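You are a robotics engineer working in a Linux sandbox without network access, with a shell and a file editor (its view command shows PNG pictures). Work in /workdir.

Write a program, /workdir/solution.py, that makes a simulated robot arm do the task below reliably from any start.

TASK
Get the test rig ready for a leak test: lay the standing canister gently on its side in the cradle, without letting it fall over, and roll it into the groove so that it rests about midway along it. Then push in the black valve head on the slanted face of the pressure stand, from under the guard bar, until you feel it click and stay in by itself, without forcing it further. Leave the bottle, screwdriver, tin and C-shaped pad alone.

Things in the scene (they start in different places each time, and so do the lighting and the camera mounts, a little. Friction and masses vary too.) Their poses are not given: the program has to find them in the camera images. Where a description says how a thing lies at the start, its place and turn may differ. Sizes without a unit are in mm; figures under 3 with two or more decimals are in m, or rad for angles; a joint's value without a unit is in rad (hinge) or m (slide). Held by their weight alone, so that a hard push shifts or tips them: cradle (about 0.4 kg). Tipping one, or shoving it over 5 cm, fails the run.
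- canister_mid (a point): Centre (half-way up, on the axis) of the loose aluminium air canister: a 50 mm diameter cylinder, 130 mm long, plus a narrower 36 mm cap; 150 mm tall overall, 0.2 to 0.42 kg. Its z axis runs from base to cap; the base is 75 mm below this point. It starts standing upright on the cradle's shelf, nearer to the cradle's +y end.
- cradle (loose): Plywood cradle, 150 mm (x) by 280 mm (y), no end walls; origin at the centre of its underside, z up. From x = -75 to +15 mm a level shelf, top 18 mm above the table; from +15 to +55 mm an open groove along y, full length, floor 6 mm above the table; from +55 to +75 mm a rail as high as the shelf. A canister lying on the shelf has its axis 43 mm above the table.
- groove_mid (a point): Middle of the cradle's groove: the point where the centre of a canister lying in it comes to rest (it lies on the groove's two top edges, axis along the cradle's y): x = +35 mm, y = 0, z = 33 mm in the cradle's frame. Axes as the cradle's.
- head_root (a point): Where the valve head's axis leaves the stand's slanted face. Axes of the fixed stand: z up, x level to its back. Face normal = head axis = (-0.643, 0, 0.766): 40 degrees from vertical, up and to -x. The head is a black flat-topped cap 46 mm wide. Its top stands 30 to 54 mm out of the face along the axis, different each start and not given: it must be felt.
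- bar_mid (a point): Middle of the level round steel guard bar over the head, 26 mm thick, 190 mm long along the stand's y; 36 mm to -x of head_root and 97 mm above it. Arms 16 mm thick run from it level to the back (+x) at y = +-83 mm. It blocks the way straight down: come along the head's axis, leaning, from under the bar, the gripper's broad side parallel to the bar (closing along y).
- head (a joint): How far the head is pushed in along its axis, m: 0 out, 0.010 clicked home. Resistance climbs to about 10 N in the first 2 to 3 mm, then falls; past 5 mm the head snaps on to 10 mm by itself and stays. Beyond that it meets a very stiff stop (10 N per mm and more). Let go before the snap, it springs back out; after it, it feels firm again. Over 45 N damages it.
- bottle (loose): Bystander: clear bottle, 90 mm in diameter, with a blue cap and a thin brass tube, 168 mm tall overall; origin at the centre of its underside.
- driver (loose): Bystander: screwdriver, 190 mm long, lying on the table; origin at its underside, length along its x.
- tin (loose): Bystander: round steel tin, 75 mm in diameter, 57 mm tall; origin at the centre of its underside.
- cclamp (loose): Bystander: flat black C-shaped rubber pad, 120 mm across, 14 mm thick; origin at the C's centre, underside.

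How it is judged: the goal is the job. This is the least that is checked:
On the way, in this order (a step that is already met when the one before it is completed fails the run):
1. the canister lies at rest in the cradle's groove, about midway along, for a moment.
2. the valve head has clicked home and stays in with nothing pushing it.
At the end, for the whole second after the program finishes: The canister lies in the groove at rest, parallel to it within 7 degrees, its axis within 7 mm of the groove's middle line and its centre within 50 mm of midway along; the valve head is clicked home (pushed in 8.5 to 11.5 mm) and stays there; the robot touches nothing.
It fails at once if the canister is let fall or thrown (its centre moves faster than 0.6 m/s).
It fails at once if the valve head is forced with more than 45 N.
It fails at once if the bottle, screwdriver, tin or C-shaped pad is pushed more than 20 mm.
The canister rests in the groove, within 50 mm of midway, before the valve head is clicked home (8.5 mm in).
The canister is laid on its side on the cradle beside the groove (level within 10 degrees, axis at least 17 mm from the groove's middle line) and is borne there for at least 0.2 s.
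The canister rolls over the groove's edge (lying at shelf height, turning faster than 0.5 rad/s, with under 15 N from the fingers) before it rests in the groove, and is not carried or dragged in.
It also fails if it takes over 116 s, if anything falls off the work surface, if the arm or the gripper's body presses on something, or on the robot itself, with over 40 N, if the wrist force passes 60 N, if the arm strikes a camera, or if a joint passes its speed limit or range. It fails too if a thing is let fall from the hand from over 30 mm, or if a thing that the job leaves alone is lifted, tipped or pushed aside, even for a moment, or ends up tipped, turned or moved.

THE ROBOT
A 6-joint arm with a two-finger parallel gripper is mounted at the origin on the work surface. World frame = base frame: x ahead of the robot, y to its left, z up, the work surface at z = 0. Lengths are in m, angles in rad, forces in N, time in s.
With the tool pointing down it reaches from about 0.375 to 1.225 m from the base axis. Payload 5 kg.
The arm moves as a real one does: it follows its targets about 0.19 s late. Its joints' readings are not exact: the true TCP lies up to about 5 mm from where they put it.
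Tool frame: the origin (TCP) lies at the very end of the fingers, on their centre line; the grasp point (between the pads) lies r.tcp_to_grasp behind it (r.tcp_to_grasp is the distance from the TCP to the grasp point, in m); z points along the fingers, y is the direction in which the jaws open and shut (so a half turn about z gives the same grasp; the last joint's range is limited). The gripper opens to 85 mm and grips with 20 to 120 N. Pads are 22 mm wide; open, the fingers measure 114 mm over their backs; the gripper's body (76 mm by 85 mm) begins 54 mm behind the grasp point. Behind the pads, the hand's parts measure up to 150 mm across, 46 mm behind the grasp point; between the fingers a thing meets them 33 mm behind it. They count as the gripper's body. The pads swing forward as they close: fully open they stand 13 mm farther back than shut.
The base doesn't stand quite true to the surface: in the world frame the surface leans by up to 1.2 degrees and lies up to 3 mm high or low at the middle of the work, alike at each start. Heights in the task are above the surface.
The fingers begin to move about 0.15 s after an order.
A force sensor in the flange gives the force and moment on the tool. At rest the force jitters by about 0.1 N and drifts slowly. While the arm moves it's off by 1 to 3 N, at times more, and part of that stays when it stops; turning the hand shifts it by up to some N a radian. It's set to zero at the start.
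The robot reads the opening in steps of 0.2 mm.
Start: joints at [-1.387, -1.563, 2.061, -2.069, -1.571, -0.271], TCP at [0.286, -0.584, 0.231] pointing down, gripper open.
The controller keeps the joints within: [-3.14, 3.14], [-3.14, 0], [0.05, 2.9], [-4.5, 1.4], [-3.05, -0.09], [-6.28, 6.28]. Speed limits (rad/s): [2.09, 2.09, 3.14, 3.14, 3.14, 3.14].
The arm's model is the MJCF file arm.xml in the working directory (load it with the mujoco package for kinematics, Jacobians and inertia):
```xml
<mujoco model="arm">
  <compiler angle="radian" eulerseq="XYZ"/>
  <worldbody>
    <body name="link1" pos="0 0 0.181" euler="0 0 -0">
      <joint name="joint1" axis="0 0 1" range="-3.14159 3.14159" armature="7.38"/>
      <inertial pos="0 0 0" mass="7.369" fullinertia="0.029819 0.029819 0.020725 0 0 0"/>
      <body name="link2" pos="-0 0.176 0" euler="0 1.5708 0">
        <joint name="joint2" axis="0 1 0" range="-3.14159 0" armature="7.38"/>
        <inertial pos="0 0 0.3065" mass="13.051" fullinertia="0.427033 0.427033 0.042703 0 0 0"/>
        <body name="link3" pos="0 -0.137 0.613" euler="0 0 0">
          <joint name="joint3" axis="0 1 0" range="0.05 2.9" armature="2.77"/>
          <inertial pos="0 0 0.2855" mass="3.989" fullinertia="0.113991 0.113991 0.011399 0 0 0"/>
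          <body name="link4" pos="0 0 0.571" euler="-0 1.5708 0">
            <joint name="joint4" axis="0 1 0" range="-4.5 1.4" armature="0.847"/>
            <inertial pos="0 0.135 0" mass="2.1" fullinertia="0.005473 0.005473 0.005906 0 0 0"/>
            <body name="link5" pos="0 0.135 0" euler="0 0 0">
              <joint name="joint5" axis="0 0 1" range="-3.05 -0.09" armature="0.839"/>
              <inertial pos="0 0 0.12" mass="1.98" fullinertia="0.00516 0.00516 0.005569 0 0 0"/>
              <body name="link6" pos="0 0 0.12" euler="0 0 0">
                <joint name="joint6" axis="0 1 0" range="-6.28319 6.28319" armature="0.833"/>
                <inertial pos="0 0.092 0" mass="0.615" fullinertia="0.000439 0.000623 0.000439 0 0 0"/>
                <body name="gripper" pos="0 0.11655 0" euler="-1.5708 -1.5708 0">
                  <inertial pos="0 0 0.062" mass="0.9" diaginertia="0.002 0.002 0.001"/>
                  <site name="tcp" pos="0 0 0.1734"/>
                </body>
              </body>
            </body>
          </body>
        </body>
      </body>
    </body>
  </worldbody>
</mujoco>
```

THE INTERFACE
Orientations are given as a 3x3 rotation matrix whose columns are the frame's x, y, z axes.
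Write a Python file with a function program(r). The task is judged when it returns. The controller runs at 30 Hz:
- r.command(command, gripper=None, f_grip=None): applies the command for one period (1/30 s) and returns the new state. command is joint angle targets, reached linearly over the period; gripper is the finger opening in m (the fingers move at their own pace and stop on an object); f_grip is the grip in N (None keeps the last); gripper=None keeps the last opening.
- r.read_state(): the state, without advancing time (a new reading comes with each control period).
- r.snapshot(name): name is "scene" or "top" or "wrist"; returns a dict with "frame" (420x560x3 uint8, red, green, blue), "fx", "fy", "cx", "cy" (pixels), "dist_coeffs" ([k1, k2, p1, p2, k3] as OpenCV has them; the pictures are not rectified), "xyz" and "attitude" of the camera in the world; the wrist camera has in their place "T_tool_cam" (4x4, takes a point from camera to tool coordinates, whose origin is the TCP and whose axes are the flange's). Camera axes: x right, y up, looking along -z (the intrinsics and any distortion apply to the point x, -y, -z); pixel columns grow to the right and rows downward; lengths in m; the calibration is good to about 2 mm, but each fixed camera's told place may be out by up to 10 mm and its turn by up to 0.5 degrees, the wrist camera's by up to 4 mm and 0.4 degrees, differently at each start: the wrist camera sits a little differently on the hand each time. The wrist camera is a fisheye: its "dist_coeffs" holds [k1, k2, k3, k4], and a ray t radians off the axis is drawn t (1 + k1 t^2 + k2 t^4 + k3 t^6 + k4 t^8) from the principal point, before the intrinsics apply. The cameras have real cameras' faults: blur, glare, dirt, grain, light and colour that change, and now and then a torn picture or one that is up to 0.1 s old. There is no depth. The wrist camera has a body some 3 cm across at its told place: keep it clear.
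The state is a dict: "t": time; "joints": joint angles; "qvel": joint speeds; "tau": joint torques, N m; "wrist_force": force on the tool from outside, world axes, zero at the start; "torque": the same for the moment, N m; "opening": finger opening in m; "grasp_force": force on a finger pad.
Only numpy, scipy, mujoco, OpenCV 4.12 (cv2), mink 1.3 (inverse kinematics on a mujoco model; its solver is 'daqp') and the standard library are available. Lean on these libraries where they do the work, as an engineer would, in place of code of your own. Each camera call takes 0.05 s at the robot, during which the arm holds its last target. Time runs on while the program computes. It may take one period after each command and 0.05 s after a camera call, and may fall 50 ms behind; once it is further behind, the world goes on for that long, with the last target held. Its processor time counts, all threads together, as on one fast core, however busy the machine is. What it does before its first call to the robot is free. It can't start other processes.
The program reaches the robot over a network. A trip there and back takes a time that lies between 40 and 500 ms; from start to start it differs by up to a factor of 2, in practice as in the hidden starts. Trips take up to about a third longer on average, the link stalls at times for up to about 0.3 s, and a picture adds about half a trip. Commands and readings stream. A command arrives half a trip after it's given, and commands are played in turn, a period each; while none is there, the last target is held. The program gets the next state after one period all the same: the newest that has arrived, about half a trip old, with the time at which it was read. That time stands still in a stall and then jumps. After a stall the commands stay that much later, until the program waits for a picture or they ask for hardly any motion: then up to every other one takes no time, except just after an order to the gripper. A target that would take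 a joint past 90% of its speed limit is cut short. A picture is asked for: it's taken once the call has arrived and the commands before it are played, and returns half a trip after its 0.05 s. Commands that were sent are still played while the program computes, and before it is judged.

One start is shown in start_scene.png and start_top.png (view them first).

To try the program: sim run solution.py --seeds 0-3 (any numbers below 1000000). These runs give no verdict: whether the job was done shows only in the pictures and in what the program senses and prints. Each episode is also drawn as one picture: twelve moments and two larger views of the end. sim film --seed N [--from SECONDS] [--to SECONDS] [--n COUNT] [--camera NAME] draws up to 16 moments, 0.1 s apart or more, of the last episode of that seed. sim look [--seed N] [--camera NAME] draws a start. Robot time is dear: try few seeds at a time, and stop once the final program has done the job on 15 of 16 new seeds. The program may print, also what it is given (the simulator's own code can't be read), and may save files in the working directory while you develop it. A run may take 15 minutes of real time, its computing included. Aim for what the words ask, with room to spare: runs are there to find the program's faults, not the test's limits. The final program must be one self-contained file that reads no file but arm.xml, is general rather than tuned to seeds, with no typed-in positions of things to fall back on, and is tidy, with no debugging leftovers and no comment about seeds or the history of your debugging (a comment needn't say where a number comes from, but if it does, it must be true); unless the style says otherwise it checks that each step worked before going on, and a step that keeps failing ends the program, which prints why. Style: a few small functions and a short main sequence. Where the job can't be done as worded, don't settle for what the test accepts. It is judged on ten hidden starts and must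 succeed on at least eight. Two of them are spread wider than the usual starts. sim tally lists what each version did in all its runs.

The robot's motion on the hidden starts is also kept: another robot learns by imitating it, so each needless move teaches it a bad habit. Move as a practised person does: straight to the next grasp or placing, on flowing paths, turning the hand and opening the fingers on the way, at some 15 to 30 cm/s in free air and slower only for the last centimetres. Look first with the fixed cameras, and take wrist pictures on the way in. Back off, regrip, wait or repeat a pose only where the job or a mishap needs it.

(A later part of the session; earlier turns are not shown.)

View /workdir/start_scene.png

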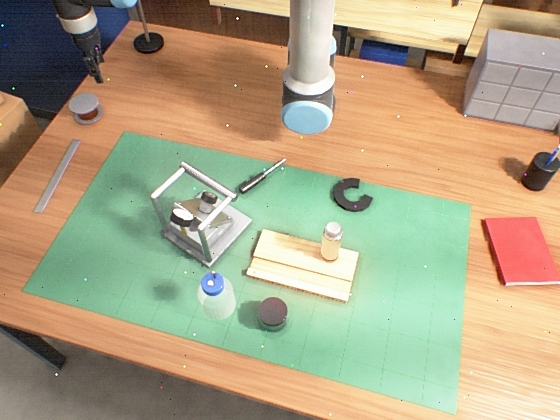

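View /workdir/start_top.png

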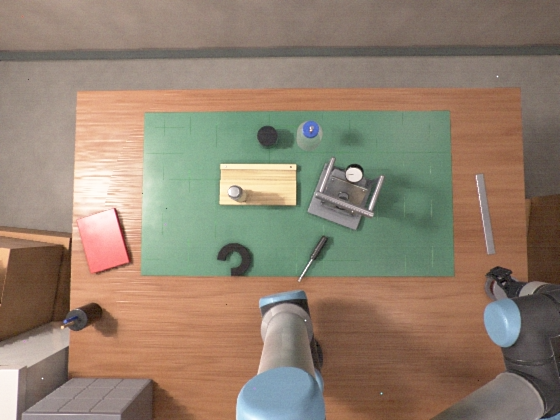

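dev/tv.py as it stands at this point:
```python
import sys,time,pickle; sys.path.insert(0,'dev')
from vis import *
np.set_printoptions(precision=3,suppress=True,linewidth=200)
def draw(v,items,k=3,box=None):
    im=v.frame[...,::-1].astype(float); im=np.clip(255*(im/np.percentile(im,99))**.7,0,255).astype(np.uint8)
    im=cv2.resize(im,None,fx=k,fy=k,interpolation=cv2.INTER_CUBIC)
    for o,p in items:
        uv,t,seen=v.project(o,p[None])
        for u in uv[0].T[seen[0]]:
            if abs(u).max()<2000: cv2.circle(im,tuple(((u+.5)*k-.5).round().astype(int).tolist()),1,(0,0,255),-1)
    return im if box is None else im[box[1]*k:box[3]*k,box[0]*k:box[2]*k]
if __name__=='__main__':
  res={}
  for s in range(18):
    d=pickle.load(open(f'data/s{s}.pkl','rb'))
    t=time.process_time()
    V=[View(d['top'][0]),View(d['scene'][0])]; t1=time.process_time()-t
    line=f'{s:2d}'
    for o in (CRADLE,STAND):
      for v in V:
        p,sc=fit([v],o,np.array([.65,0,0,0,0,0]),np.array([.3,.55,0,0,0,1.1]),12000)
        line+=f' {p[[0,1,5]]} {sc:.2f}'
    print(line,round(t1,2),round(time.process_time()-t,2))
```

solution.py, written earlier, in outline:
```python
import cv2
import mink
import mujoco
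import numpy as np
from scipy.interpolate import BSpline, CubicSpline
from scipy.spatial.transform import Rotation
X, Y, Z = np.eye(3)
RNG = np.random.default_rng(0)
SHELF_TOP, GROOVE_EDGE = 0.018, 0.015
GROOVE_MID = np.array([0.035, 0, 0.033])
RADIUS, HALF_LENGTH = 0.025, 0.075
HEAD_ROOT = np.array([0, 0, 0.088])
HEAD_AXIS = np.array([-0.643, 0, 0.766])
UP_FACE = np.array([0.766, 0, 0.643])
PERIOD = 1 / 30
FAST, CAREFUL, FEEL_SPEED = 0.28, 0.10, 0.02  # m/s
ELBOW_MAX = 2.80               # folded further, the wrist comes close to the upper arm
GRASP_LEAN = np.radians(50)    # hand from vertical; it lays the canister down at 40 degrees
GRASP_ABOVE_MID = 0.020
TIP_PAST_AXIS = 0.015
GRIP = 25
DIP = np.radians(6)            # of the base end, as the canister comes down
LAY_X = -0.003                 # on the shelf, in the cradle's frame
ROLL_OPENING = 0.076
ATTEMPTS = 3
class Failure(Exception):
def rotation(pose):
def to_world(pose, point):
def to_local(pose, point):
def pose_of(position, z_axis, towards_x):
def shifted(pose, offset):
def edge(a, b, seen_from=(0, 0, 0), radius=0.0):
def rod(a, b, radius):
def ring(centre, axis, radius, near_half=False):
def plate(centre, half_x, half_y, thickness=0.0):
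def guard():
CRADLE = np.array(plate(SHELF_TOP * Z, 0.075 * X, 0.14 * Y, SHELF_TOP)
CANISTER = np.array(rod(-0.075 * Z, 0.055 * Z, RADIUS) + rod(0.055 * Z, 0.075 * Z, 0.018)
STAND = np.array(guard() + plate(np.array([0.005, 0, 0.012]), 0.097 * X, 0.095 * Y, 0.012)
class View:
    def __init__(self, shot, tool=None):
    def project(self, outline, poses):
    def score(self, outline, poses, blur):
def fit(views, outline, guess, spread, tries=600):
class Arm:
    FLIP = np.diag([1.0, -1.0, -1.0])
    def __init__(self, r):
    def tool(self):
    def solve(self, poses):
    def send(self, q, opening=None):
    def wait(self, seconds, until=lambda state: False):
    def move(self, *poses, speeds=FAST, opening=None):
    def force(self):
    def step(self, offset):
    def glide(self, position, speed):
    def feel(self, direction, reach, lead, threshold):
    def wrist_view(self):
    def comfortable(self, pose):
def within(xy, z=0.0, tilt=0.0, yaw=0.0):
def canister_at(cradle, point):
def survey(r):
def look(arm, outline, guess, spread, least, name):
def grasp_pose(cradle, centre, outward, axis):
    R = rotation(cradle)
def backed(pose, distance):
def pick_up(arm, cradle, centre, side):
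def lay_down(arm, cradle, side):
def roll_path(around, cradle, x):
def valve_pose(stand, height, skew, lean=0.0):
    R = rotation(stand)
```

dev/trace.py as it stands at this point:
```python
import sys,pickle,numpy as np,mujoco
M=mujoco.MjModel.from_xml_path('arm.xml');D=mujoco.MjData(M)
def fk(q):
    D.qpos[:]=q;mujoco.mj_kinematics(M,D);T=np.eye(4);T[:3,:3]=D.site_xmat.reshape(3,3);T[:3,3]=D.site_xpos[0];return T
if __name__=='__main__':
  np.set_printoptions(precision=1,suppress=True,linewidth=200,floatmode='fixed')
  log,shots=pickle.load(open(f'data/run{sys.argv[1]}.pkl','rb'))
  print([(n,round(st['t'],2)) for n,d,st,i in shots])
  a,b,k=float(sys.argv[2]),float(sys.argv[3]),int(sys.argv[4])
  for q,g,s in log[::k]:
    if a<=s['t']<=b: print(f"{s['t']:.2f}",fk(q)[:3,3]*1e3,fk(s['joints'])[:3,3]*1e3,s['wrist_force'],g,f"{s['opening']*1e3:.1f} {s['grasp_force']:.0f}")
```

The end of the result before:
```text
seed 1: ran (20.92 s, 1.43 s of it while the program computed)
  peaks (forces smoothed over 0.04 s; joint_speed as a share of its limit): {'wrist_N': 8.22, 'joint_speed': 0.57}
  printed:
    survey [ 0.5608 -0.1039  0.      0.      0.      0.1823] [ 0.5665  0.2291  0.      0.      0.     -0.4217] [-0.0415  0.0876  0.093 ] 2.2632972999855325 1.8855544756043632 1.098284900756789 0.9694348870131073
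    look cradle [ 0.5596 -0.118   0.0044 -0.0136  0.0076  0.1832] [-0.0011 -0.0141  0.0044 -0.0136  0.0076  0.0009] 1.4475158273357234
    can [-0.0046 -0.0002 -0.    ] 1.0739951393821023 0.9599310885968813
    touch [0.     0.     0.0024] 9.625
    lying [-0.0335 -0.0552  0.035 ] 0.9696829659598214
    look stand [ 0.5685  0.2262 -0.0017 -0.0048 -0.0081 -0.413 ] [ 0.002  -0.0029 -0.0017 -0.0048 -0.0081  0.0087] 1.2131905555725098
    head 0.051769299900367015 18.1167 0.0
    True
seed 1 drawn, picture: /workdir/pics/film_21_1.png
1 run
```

```bash
cd /workdir; sed -i "s/s\['wrist_force'\],g,/s['wrist_force'],s['torque']*10,g,/; s/\['grasp_force'\]:.0f/['grasp_force']:.1f/" dev/trace.py; python dev/trace.py 1 8.6 13 2;  python dev/trace.py 1 18 19.2 1
```

View /workdir/pics/film_21_1.png

```text
[('top', 0.29), ('scene', 0.7), ('wrist', 4.66), ('scene', 14.77), ('wrist', 15.47)]
8.66 [ 559.1 -129.2   53.0] [ 557.8 -126.3   65.1] [-0.5 -1.0 -6.5] [-17.3  -3.5  -0.3] None 49.0 28.4
8.72 [ 559.1 -129.2   53.0] [ 558.3 -127.6   60.1] [-0.1 -1.2 -6.6] [-17.3  -3.5  -0.0] None 49.0 28.4
8.79 [ 559.1 -129.2   53.0] [ 558.6 -128.3   56.7] [-0.3 -1.0 -6.0] [-17.1  -3.4   0.1] None 49.0 28.4
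8.87 [ 559.1 -129.2   51.7] [ 558.8 -128.7   54.6] [-1.0 -1.3 -5.2] [-16.7  -3.4   0.1] None 49.0 28.4
8.93 [ 559.1 -129.3   50.4] [ 558.9 -128.9   53.8] [-1.0 -1.2 -5.6] [-16.6  -3.5   0.1] None 49.0 28.4
9.00 [ 559.1 -129.3   49.0] [ 559.0 -129.0   53.3] [-0.7 -1.1 -5.6] [-16.3  -3.3   0.3] None 49.0 28.4
9.06 [ 559.1 -129.3   48.3] [ 559.0 -129.1   53.1] [-0.6 -1.2 -5.6] [-16.2  -3.3   0.1] None 49.0 28.4
9.12 [ 559.1 -129.3   48.1] [ 559.0 -129.1   53.0] [-0.9 -1.2 -5.3] [-16.1  -3.3   0.2] None 49.0 28.4
9.20 [ 559.1 -129.3   47.8] [ 559.0 -129.2   52.4] [-0.4 -1.1 -4.9] [-16.2  -3.5   0.2] None 49.0 28.4
9.26 [ 559.1 -129.3   47.1] [ 559.0 -129.2   51.7] [-0.7 -0.8 -5.1] [-16.0  -3.3   0.1] None 49.0 28.4
9.32 [ 559.1 -129.3   46.1] [ 559.0 -129.2   50.7] [-0.8 -0.6 -5.4] [-16.2  -3.4   0.2] None 49.0 28.4
9.40 [ 559.1 -129.3   45.1] [ 559.0 -129.2   49.4] [-0.9 -1.0 -5.9] [-16.4  -3.4   0.2] None 49.0 28.4
9.46 [ 559.1 -129.3   44.1] [ 559.0 -129.2   48.8] [-0.5 -1.3 -5.8] [-16.3  -3.6   0.2] None 49.0 28.4
9.53 [ 559.1 -129.3   43.4] [ 559.0 -129.2   48.2] [-0.8 -1.2 -5.2] [-16.1  -3.3   0.3] None 49.0 28.4
9.59 [ 559.1 -129.4   42.9] [ 559.0 -129.2   47.7] [-0.5 -1.1 -4.2] [-14.8  -3.0   0.3] None 49.0 28.4
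9.66 [ 559.1 -129.4   42.1] [ 559.0 -129.3   47.1] [-0.6 -1.7 -3.1] [-13.1  -2.5   0.4] None 49.0 28.5
9.72 [ 559.1 -129.4   41.0] [ 559.1 -129.3   46.3] [-0.3 -1.9 -1.9] [-10.8  -1.8   0.5] None 49.0 28.7
9.79 [ 559.0 -129.4   39.8] [ 559.1 -129.4   45.4] [-1.0 -2.6 -0.3] [-8.0 -1.2  0.5] None 49.0 28.8
9.86 [ 559.0 -129.4   38.6] [ 559.2 -129.4   44.7] [-0.5 -2.4 -0.4] [-7.1 -1.8 -0.2] None 49.0 28.8
9.93 [ 559.0 -129.4   38.6] [ 559.2 -129.4   44.0] [-0.9 -2.4 -0.1] [-6.8 -1.3  0.0] None 49.0 28.8
9.99 [ 559.0 -129.4   38.6] [ 559.2 -129.4   43.3] [-0.8 -2.7 -1.4] [-8.2 -2.1 -0.4] None 49.0 28.8
10.06 [ 559.0 -129.4   38.6] [ 559.2 -129.5   42.4] [-0.1 -2.2  0.0] [-7.0 -1.6  0.1] None 49.0 28.8
10.13 [ 559.0 -129.4   38.6] [ 559.2 -129.5   41.3] [-0.0 -2.5  0.1] [-7.6 -1.6  0.3] None 49.0 28.8
10.19 [ 559.0 -129.4   38.6] [ 559.2 -129.5   40.3] [ 0.4 -2.0 -0.2] [-7.3 -2.0 -0.1] None 49.0 28.8
10.26 [ 559.0 -129.4   38.6] [ 559.1 -129.5   39.5] [-0.1 -2.5 -0.5] [-7.7 -1.3  0.5] None 49.0 28.8
10.32 [ 559.0 -129.4   38.6] [ 559.1 -129.5   39.1] [-0.1 -2.6 -0.3] [-7.9 -1.6  0.4] None 49.0 28.8
10.38 [ 559.0 -129.4   38.6] [ 559.1 -129.5   38.9] [ 0.1 -2.1 -0.8] [-7.7 -2.2 -0.3] None 49.0 28.7
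10.46 [ 559.0 -129.4   38.6] [ 559.1 -129.5   38.8] [-0.2 -2.4 -0.3] [-7.8 -1.5  0.4] None 49.0 28.8
10.53 [ 559.0 -129.4   38.6] [ 559.1 -129.5   38.7] [-0.1 -2.5 -0.3] [-7.6 -1.2  0.4] None 49.0 28.8
10.59 [ 559.0 -129.4   38.6] [ 559.1 -129.5   38.7] [-0.3 -2.3 -0.2] [-7.3 -1.4  0.4] None 49.0 28.8
10.67 [ 559.0 -129.4   38.6] [ 559.1 -129.5   38.7] [-0.2 -2.3 -0.0] [-7.6 -1.3  0.5] None 49.0 28.8
10.72 [ 559.0 -129.4   38.6] [ 559.1 -129.5   38.7] [-0.2 -2.5 -0.3] [-7.5 -1.2  0.5] None 49.0 28.8
10.79 [ 559.0 -129.4   38.6] [ 559.1 -129.5   38.7] [-0.1 -2.5 -0.1] [-7.4 -1.4  0.4] None 49.0 28.8
10.86 [ 559.0 -129.4   38.6] [ 559.1 -129.5   38.7] [-0.0 -2.4 -0.1] [-7.5 -1.4  0.6] None 49.0 28.8
10.93 [ 559.1 -129.4   38.4] [ 559.1 -129.4   38.6] [-0.3 -1.4 -2.2] [-10.9  -2.2   0.1] None 57.4 0.0
10.99 [ 559.6 -129.3   37.7] [ 559.0 -129.4   38.6] [-0.1 -1.3 -2.4] [-10.8  -2.4   0.2] None 66.9 0.0
11.06 [ 560.7 -129.1   36.4] [ 559.0 -129.4   38.6] [-0.2 -1.3 -2.2] [-10.7  -2.4   0.1] None 75.3 0.0
11.12 [ 562.6 -128.8   34.7] [ 559.0 -129.4   38.6] [-0.1 -1.2 -2.3] [-10.9  -2.3   0.1] None 75.9 0.0
11.19 [ 565.3 -128.3   33.1] [ 559.0 -129.4   38.6] [-0.2 -1.1 -2.3] [-10.7  -2.5   0.2] None 75.9 0.0
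11.24 [ 568.5 -127.8   32.3] [ 559.1 -129.4   38.5] [-0.4 -1.2 -2.5] [-10.8  -2.5   0.1] None 75.9 0.0
11.33 [ 572.0 -127.1   32.7] [ 559.3 -129.3   38.2] [-0.5 -1.1 -2.1] [-10.8  -2.1   0.4] None 75.9 0.0
11.39 [ 575.5 -126.4   34.1] [ 559.8 -129.3   37.6] [-0.1 -1.3 -2.2] [-10.7  -2.1   0.4] None 75.9 0.0
11.46 [ 578.8 -125.8   36.2] [ 560.8 -129.1   36.5] [-0.8 -1.4 -1.9] [-10.8  -2.0   0.2] None 75.9 0.0
11.53 [ 581.9 -125.2   38.6] [ 562.5 -128.8   35.2] [-0.8 -1.7 -2.6] [-10.8  -2.1   0.3] None 75.9 0.0
11.59 [ 584.9 -124.6   41.2] [ 564.8 -128.4   33.9] [-1.5 -1.2 -2.5] [-11.1  -2.1   0.1] None 75.9 0.0
11.67 [ 587.7 -124.1   43.9] [ 568.0 -127.8   33.2] [-1.4 -2.1 -3.1] [-11.1  -2.1   0.2] None 75.9 0.0
11.72 [ 590.5 -123.5   46.8] [ 570.8 -127.3   33.4] [-1.0 -1.6 -2.9] [-10.9  -2.3   0.2] None 75.9 0.0
11.79 [ 592.9 -123.0   49.9] [ 574.0 -126.7   34.3] [-1.0 -1.3 -2.8] [-11.0  -2.3   0.2] None 75.9 0.0
11.86 [ 595.0 -122.6   53.5] [ 577.2 -126.1   35.9] [-1.0 -1.4 -2.6] [-11.0  -2.4  -0.1] None 75.9 0.0
11.93 [ 596.6 -122.2   57.6] [ 580.4 -125.5   38.0] [-0.6 -1.5 -2.5] [-10.8  -2.3   0.1] None 75.9 0.0
11.99 [ 597.6 -122.0   62.6] [ 583.4 -124.9   40.3] [-0.4 -1.8 -3.2] [-10.7  -2.4   0.1] None 75.9 0.0
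12.06 [ 598.0 -121.9   68.4] [ 586.4 -124.3   42.9] [-0.7 -1.2 -2.5] [-10.8  -2.3   0.2] None 75.9 0.0
12.12 [ 597.9 -121.8   75.4] [ 589.1 -123.8   45.7] [-0.3 -1.2 -3.3] [-10.9  -2.4   0.0] None 75.9 0.0
12.19 [ 597.4 -121.7   83.5] [ 591.6 -123.3   48.8] [-1.0 -0.7 -2.6] [-10.9  -2.4  -0.2] None 75.9 0.0
12.26 [ 596.5 -121.3   92.8] [ 593.7 -122.8   52.3] [-0.7 -0.9 -3.0] [-10.9  -2.5  -0.0] None 75.9 0.0
12.32 [ 595.0 -119.7  103.3] [ 595.2 -122.5   55.9] [-0.5 -1.6 -3.6] [-10.8  -2.5   0.1] None 75.9 0.0
12.40 [ 592.9 -116.3  114.4] [ 596.7 -122.2   61.8] [-0.2 -1.6 -2.7] [-10.9  -2.5  -0.0] None 75.9 0.0
12.46 [ 590.2 -110.3  125.6] [ 597.3 -122.0   66.8] [-0.4 -0.9 -2.7] [-10.9  -2.5   0.0] None 75.9 0.0
12.53 [ 586.8 -101.7  136.4] [ 597.4 -121.9   74.3] [-0.5 -1.4 -3.1] [-11.2  -2.5  -0.0] None 75.9 0.0
12.59 [583.0 -91.0 146.5] [ 597.2 -121.7   81.1] [ 0.1 -0.6 -3.3] [-11.2  -2.6  -0.0] None 75.9 0.0
12.66 [578.9 -78.7 155.8] [ 596.4 -121.1   90.0] [-0.5 -1.8 -2.6] [-11.5  -2.6  -0.1] None 75.9 0.0
12.73 [574.6 -65.3 164.5] [ 595.0 -119.1  101.1] [-0.3 -2.4 -2.2] [-11.6  -2.6  -0.0] None 75.9 0.0
12.79 [570.1 -51.2 172.7] [ 593.4 -116.2  110.4] [-0.4 -2.8 -2.7] [-11.8  -2.6   0.1] None 75.9 0.0
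12.86 [565.6 -36.4 180.5] [ 591.0 -110.8  121.1] [-0.4 -2.2 -3.1] [-11.5  -2.3   0.2] None 75.9 0.0
12.93 [560.9 -21.2 187.8] [ 588.1 -103.3  131.8] [ 0.8 -2.0 -1.4] [-11.1  -2.2  -0.1] None 75.9 0.0
13.00 [556.2  -5.6 194.7] [584.2 -92.3 143.2] [-0.2 -3.1 -1.3] [-10.6  -1.9   0.0] None 75.9 0.0
[('top', 0.29), ('scene', 0.7), ('wrist', 4.66), ('scene', 14.77), ('wrist', 15.47)]
18.02 [530.3 243.1 114.2] [527.3 244.5 118.1] [-1.5  3.9  2.1] [ 5.2 11.9  0.2] None 0.0 0.0
18.04 [530.7 242.9 113.7] [527.4 244.4 117.9] [-1.4  4.1  1.9] [ 5.3 11.9  0.2] None 0.0 0.0
18.07 [531.0 242.8 113.3] [527.7 244.3 117.6] [-3.3  4.9  4.0] [ 5.6 13.7 -0.2] None 0.0 1.3
18.12 [531.3 242.7 113.0] [527.9 244.2 117.2] [-5.1  4.8  5.9] [ 5.5 15.5 -0.8] None 0.0 2.8
18.14 [531.5 242.6 112.6] [528.1 244.1 117.0] [-6.1  5.0  6.6] [ 5.5 16.0 -1.2] None 0.0 3.4
18.18 [531.8 242.5 112.3] [528.3 244.0 116.7] [-7.0  5.2  7.5] [ 5.3 16.6 -1.5] None 0.0 3.9
18.21 [532.1 242.3 111.9] [528.5 243.9 116.4] [-7.4  5.2  7.7] [ 5.0 16.7 -1.6] None 0.0 4.1
18.25 [532.1 242.3 111.9] [528.8 243.8 116.1] [-6.9  5.0  7.9] [ 4.5 16.6 -1.8] None 0.0 4.1
18.28 [532.1 242.3 111.9] [529.1 243.7 115.7] [-6.5  5.1  7.5] [ 4.3 16.0 -1.9] None 0.0 3.7
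18.31 [532.1 242.3 111.9] [529.3 243.6 115.5] [-5.8  4.4  6.4] [ 4.2 15.6 -1.7] None 0.0 3.3
18.35 [532.1 242.3 111.9] [529.6 243.4 115.0] [-4.7  4.3  5.8] [ 3.8 14.5 -1.7] None 0.0 2.4
18.38 [532.1 242.3 111.9] [529.9 243.3 114.8] [-3.8  3.9  4.9] [ 3.8 13.7 -1.4] None 0.0 1.7
18.42 [532.1 242.3 111.9] [530.2 243.1 114.3] [-2.3  3.5  2.9] [ 4.0 12.4 -0.9] None 0.0 0.5
18.44 [532.1 242.3 111.9] [530.4 243.1 114.0] [-1.7  3.9  2.4] [ 5.3 11.9  0.1] None 0.0 0.0
18.47 [532.1 242.3 111.9] [530.7 243.0 113.7] [-1.5  3.5  2.4] [ 5.3 12.0  0.1] None 0.0 0.0
18.52 [532.0 242.4 112.0] [531.1 242.8 113.2] [-1.4  4.0  2.2] [ 5.1 12.0  0.2] None 0.0 0.0
18.55 [531.8 242.5 112.3] [531.3 242.7 112.9] [-1.3  3.8  2.1] [ 5.2 12.1  0.1] None 0.0 0.0
18.57 [531.4 242.7 112.9] [531.5 242.6 112.7] [-1.1  3.8  1.7] [ 5.3 12.0  0.1] None 0.0 0.0
18.61 [530.6 243.0 113.8] [531.7 242.5 112.4] [-1.0  4.0  1.8] [ 5.1 12.0  0.2] None 0.0 0.0
18.64 [529.6 243.5 115.2] [531.8 242.5 112.3] [-0.9  3.6  2.2] [ 5.2 11.9  0.3] None 0.0 0.0
18.68 [528.1 244.2 117.1] [531.9 242.4 112.2] [-0.8  3.5  1.9] [ 5.2 12.1  0.3] None 0.0 0.0
18.72 [526.2 245.0 119.5] [532.0 242.4 112.1] [-0.9  3.6  2.0] [ 5.3 12.0  0.3] None 0.0 0.0
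18.75 [524.0 246.0 122.4] [532.0 242.4 112.0] [-0.8  3.4  2.0] [ 5.2 12.1  0.3] None 0.0 0.0
18.77 [521.5 247.1 125.6] [532.0 242.3 112.0] [-1.0  3.5  1.8] [ 5.3 12.1  0.2] None 0.0 0.0
18.82 [518.7 248.4 129.2] [532.0 242.3 112.0] [-1.0  3.5  1.8] [ 5.3 12.0  0.2] None 0.0 0.0
18.85 [515.9 249.6 132.9] [532.0 242.4 112.0] [-0.5  3.7  2.0] [ 5.3 12.0  0.4] None 0.0 0.0
18.87 [512.9 250.9 136.6] [532.0 242.4 112.0] [-0.7  3.4  2.0] [ 5.3 12.1  0.2] None 0.0 0.0
18.91 [509.9 252.3 140.4] [531.8 242.5 112.2] [-0.6  3.1  1.6] [ 5.3 12.0  0.1] None 0.0 0.0
18.94 [507.0 253.6 144.2] [531.5 242.6 112.6] [-0.6  2.9  1.5] [ 5.2 11.9  0.2] None 0.0 0.0
18.98 [504.1 254.8 147.9] [531.0 242.8 113.3] [-0.4  3.5  1.6] [ 5.3 12.0  0.3] None 0.0 0.0
19.01 [501.3 256.0 151.4] [530.2 243.1 114.2] [-0.8  3.2  1.1] [ 5.3 12.1  0.2] None 0.0 0.0
19.04 [498.7 257.1 154.6] [529.2 243.6 115.5] [-0.4  3.1  0.8] [ 5.4 12.2  0.2] None 0.0 0.0
19.07 [496.5 258.1 157.5] [527.9 244.2 117.2] [-0.5  2.9  0.8] [ 5.1 12.1  0.3] None 0.0 0.0
19.11 [494.6 258.9 159.9] [526.3 244.9 119.3] [-0.6  3.2  0.5] [ 5.5 12.1  0.3] None 0.0 0.0
19.14 [493.1 259.5 161.8] [524.4 245.8 121.7] [-0.5  2.8  0.9] [ 5.3 12.2  0.3] None 0.0 0.0
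19.18 [491.9 260.0 163.2] [522.3 246.8 124.5] [-0.8  2.9  1.3] [ 5.3 12.1  0.3] None 0.0 0.0
```

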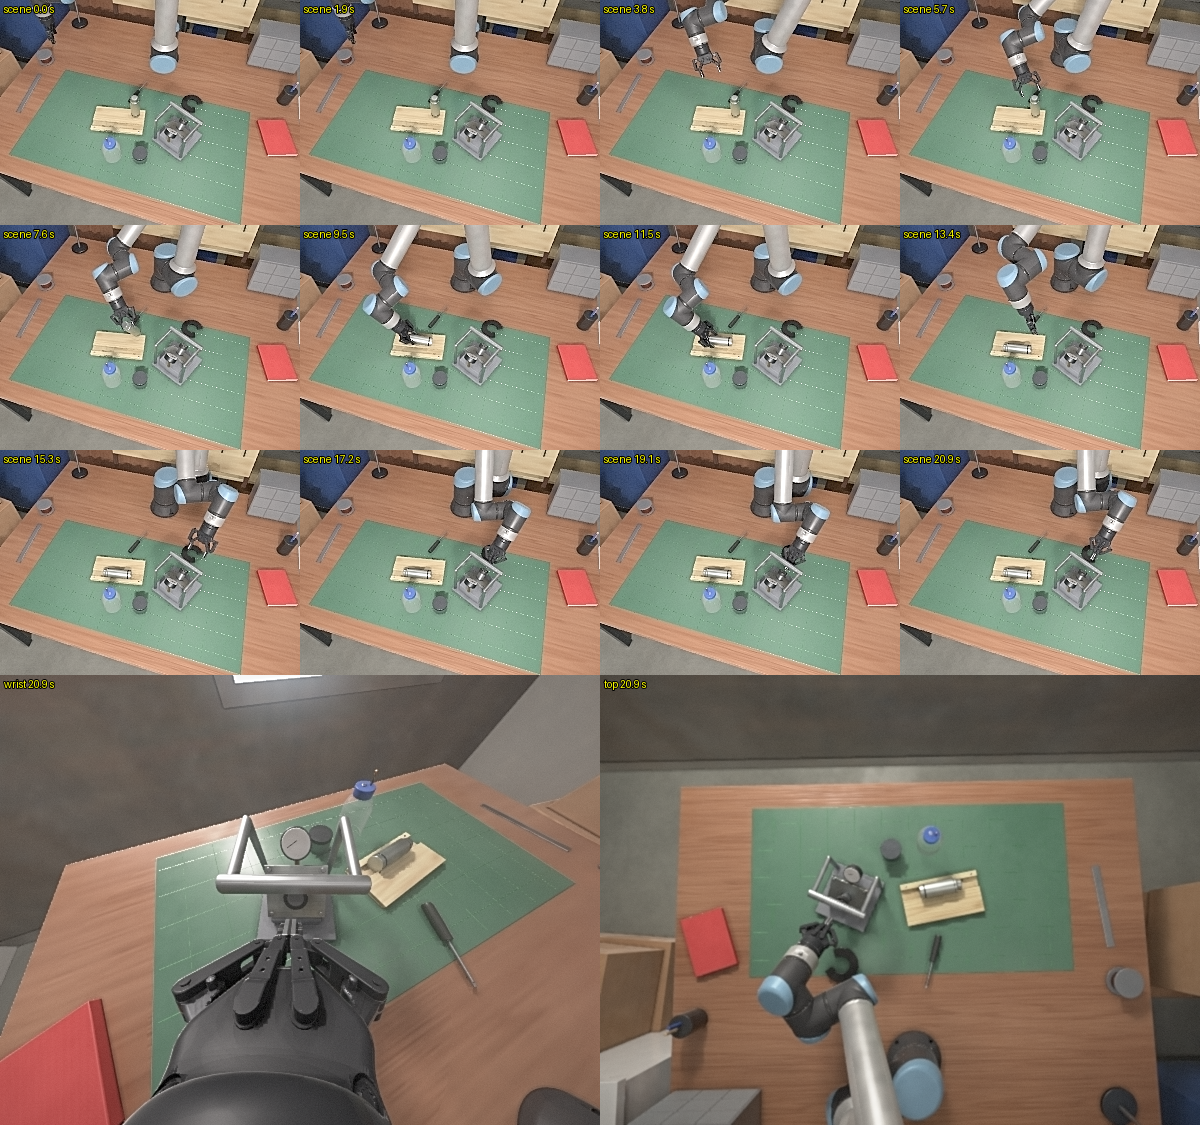

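```bash
cd /workdir; cat > dev/dims.py <<'E'
import sys; sys.path[:0]=['.','dev']
import pickle,cv2,numpy as np
from trace import fk
from solution import *
import tv
np.set_printoptions(precision=4,suppress=True,linewidth=200)
def stand(p):
    rootz,armx,armr,postr,postx,bx,bhx,bhy,bz,fu,fhu,fhy,gx,gz,gt,gr,armz=p
    root=rootz*Z; bar=root+[-0.036,0,0.097]
    E=lambda a,b,n,r=0,s=(0,0,0):[[*(a+(b-a)*(i+.5)/n),*(b-a)/np.linalg.norm(b-a),*s,r] for i in range(n)]
    Rd=lambda a,b,n,r:E(a,b,n,r)+E(a,b,n,-r)
    rows=Rd(bar-.095*Y,bar+.095*Y,16,.013)
    for s in(-.083*Y,.083*Y):
        rows+=Rd(bar+s+.013*X+armz*Z,bar+s+.12*X+armz*Z,10,armr)+Rd(bar+s+postx*X-.02*Z,bar+s+postx*X-.1*Z,8,postr)
        rows+=E(bar+s/.083*.095-.011*X,bar+s/.083*.095+.011*X,2)
    for c,hx,hy,t in((np.array([bx,0,bz]),bhx*X,bhy*Y,bz),(root+fu*UP_FACE,fhu*UP_FACE,fhy*Y,0)):
        for o,a in((hx,hy),(-hx,hy),(hy,hx),(-hy,hx)):
            rows+=E(c+o-a,c+o+a,14)
            if t: rows+=E(c+o-a-t*Z,c+o+a-t*Z,14,0,o)
    return np.array(rows+ring(np.array([gx,0,gz]),np.array([-np.sin(gt),0,np.cos(gt)]),gr))
names='rootz,armx,armr,postr,postx,bx,bhx,bhy,bz,fu,fhu,fhy,gx,gz,gt,gr,armz'.split(',')
p=np.array([.088,.127,.008,.008,.127,.005,.097,.095,.012,0,.06,.066,.073,.147,.52,.028,0])
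V=[];P=[]
out,_=pickle.load(open('data/w17.pkl','rb'))
for s,st in out[1:]: V.append(View(s,fk(st['joints'])));P.append(np.array([.526,-.183,0,0,0,.16]))
for k,g in((17,[.526,-.183,0,0,0,.16]),(1,[.568,.226,0,0,0,-.413])):
    _,shots=pickle.load(open(f'data/run{k}.pkl','rb')); n,s,st,_=shots[-1]; V.append(View(s,fk(st['joints'])));P.append(np.array(g))
for k,a,b in[(3,(.591,.119,-.067),(.595,.125,-.068)),(4,(.609,-.287,-.296),(.612,-.293,-.287)),(10,(.612,-.265,-.091),(.618,-.258,-.079)),(12,(.503,.154,-.119),(.513,.148,-.111))]:
    d=pickle.load(open(f'data/s{k}.pkl','rb'))
    for n,g in(('top',a),('scene',b)): V.append(View(d[n][0]));P.append(np.array([g[0],g[1],0,0,0,g[2]]))
for it in range(6):
    o=stand(p); w=.015 if it==0 else .004
    F=[fit([v],o,g,within(w,w if i<6 else 0,.01 if i<6 else 0,.02)) for i,(v,g) in enumerate(zip(V,P))]; P=[f[0] for f in F]
    for j in range(len(p)):
        c=p[j]+np.linspace(-.003,.003,13)*(20 if names[j]=='gt' else 1)
        sc=[sum(v.score(oo,g[None],1)[0] for v,g in zip(V,P)) for oo in [stand(np.r_[p[:j],x,p[j+1:]]) for x in c]]
        if names[j]!='armx': p[j]=c[np.argmax(sc)]
    print(np.array([f[1] for f in F]))
print(dict(zip(names,p.round(4).tolist()))); print(np.array(P[:6]))
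o=stand(p); ims=[tv.draw(V[i],[(o,P[i])],2,(100,0,460,340)) for i in range(6)]
cv2.imwrite('/tmp/z.png',np.vstack([np.hstack(ims[:3]),np.hstack(ims[3:])]))
E
python dev/dims.py
```

View /tmp/z.png

```text
[1.4273 1.2839 1.1894 0.8261 1.2351 1.1504 1.2868 1.4087 1.3328 1.4269 1.3398 1.2948 1.2409 1.1589]
[1.6501 1.436  1.2961 0.8587 1.4198 1.2764 1.2857 1.3995 1.3361 1.4411 1.3451 1.3244 1.2951 1.1472]
[1.6521 1.5064 1.3399 0.8655 1.4508 1.2953 1.2937 1.4003 1.3376 1.4601 1.3565 1.3546 1.3127 1.1637]
[1.6741 1.5207 1.3647 0.8929 1.4623 1.316  1.3019 1.4315 1.3464 1.4734 1.3648 1.3861 1.3313 1.1928]
[1.6848 1.5198 1.3706 0.906  1.4681 1.3138 1.308  1.4815 1.3526 1.4909 1.3705 1.4059 1.3372 1.2148]
[1.6762 1.5662 1.3834 0.9206 1.4796 1.3189 1.3098 1.4882 1.3568 1.487  1.3725 1.4082 1.3462 1.2229]
{'rootz': 0.0865, 'armx': 0.127, 'armr': 0.008, 'postr': 0.0075, 'postx': 0.1235, 'bx': 0.005, 'bhx': 0.097, 'bhy': 0.0955, 'bz': 0.0125, 'fu': -0.0005, 'fhu': 0.0575, 'fhy': 0.0645, 'gx': 0.0695, 'gz': 0.1515, 'gt': 0.75, 'gr': 0.027, 'armz': 0.001}
[[ 0.5256 -0.1841  0.0061 -0.0047 -0.0091  0.1512]
 [ 0.5305 -0.1817  0.0046 -0.004  -0.0162  0.1535]
 [ 0.5252 -0.1797  0.0024 -0.0027 -0.0007  0.1491]
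 [ 0.5208 -0.1734  0.0035  0.0268  0.0095  0.1473]
 [ 0.5263 -0.1836  0.0058 -0.0084 -0.0098  0.1529]
 [ 0.5683  0.2266 -0.0014 -0.001  -0.0047 -0.4184]]
```

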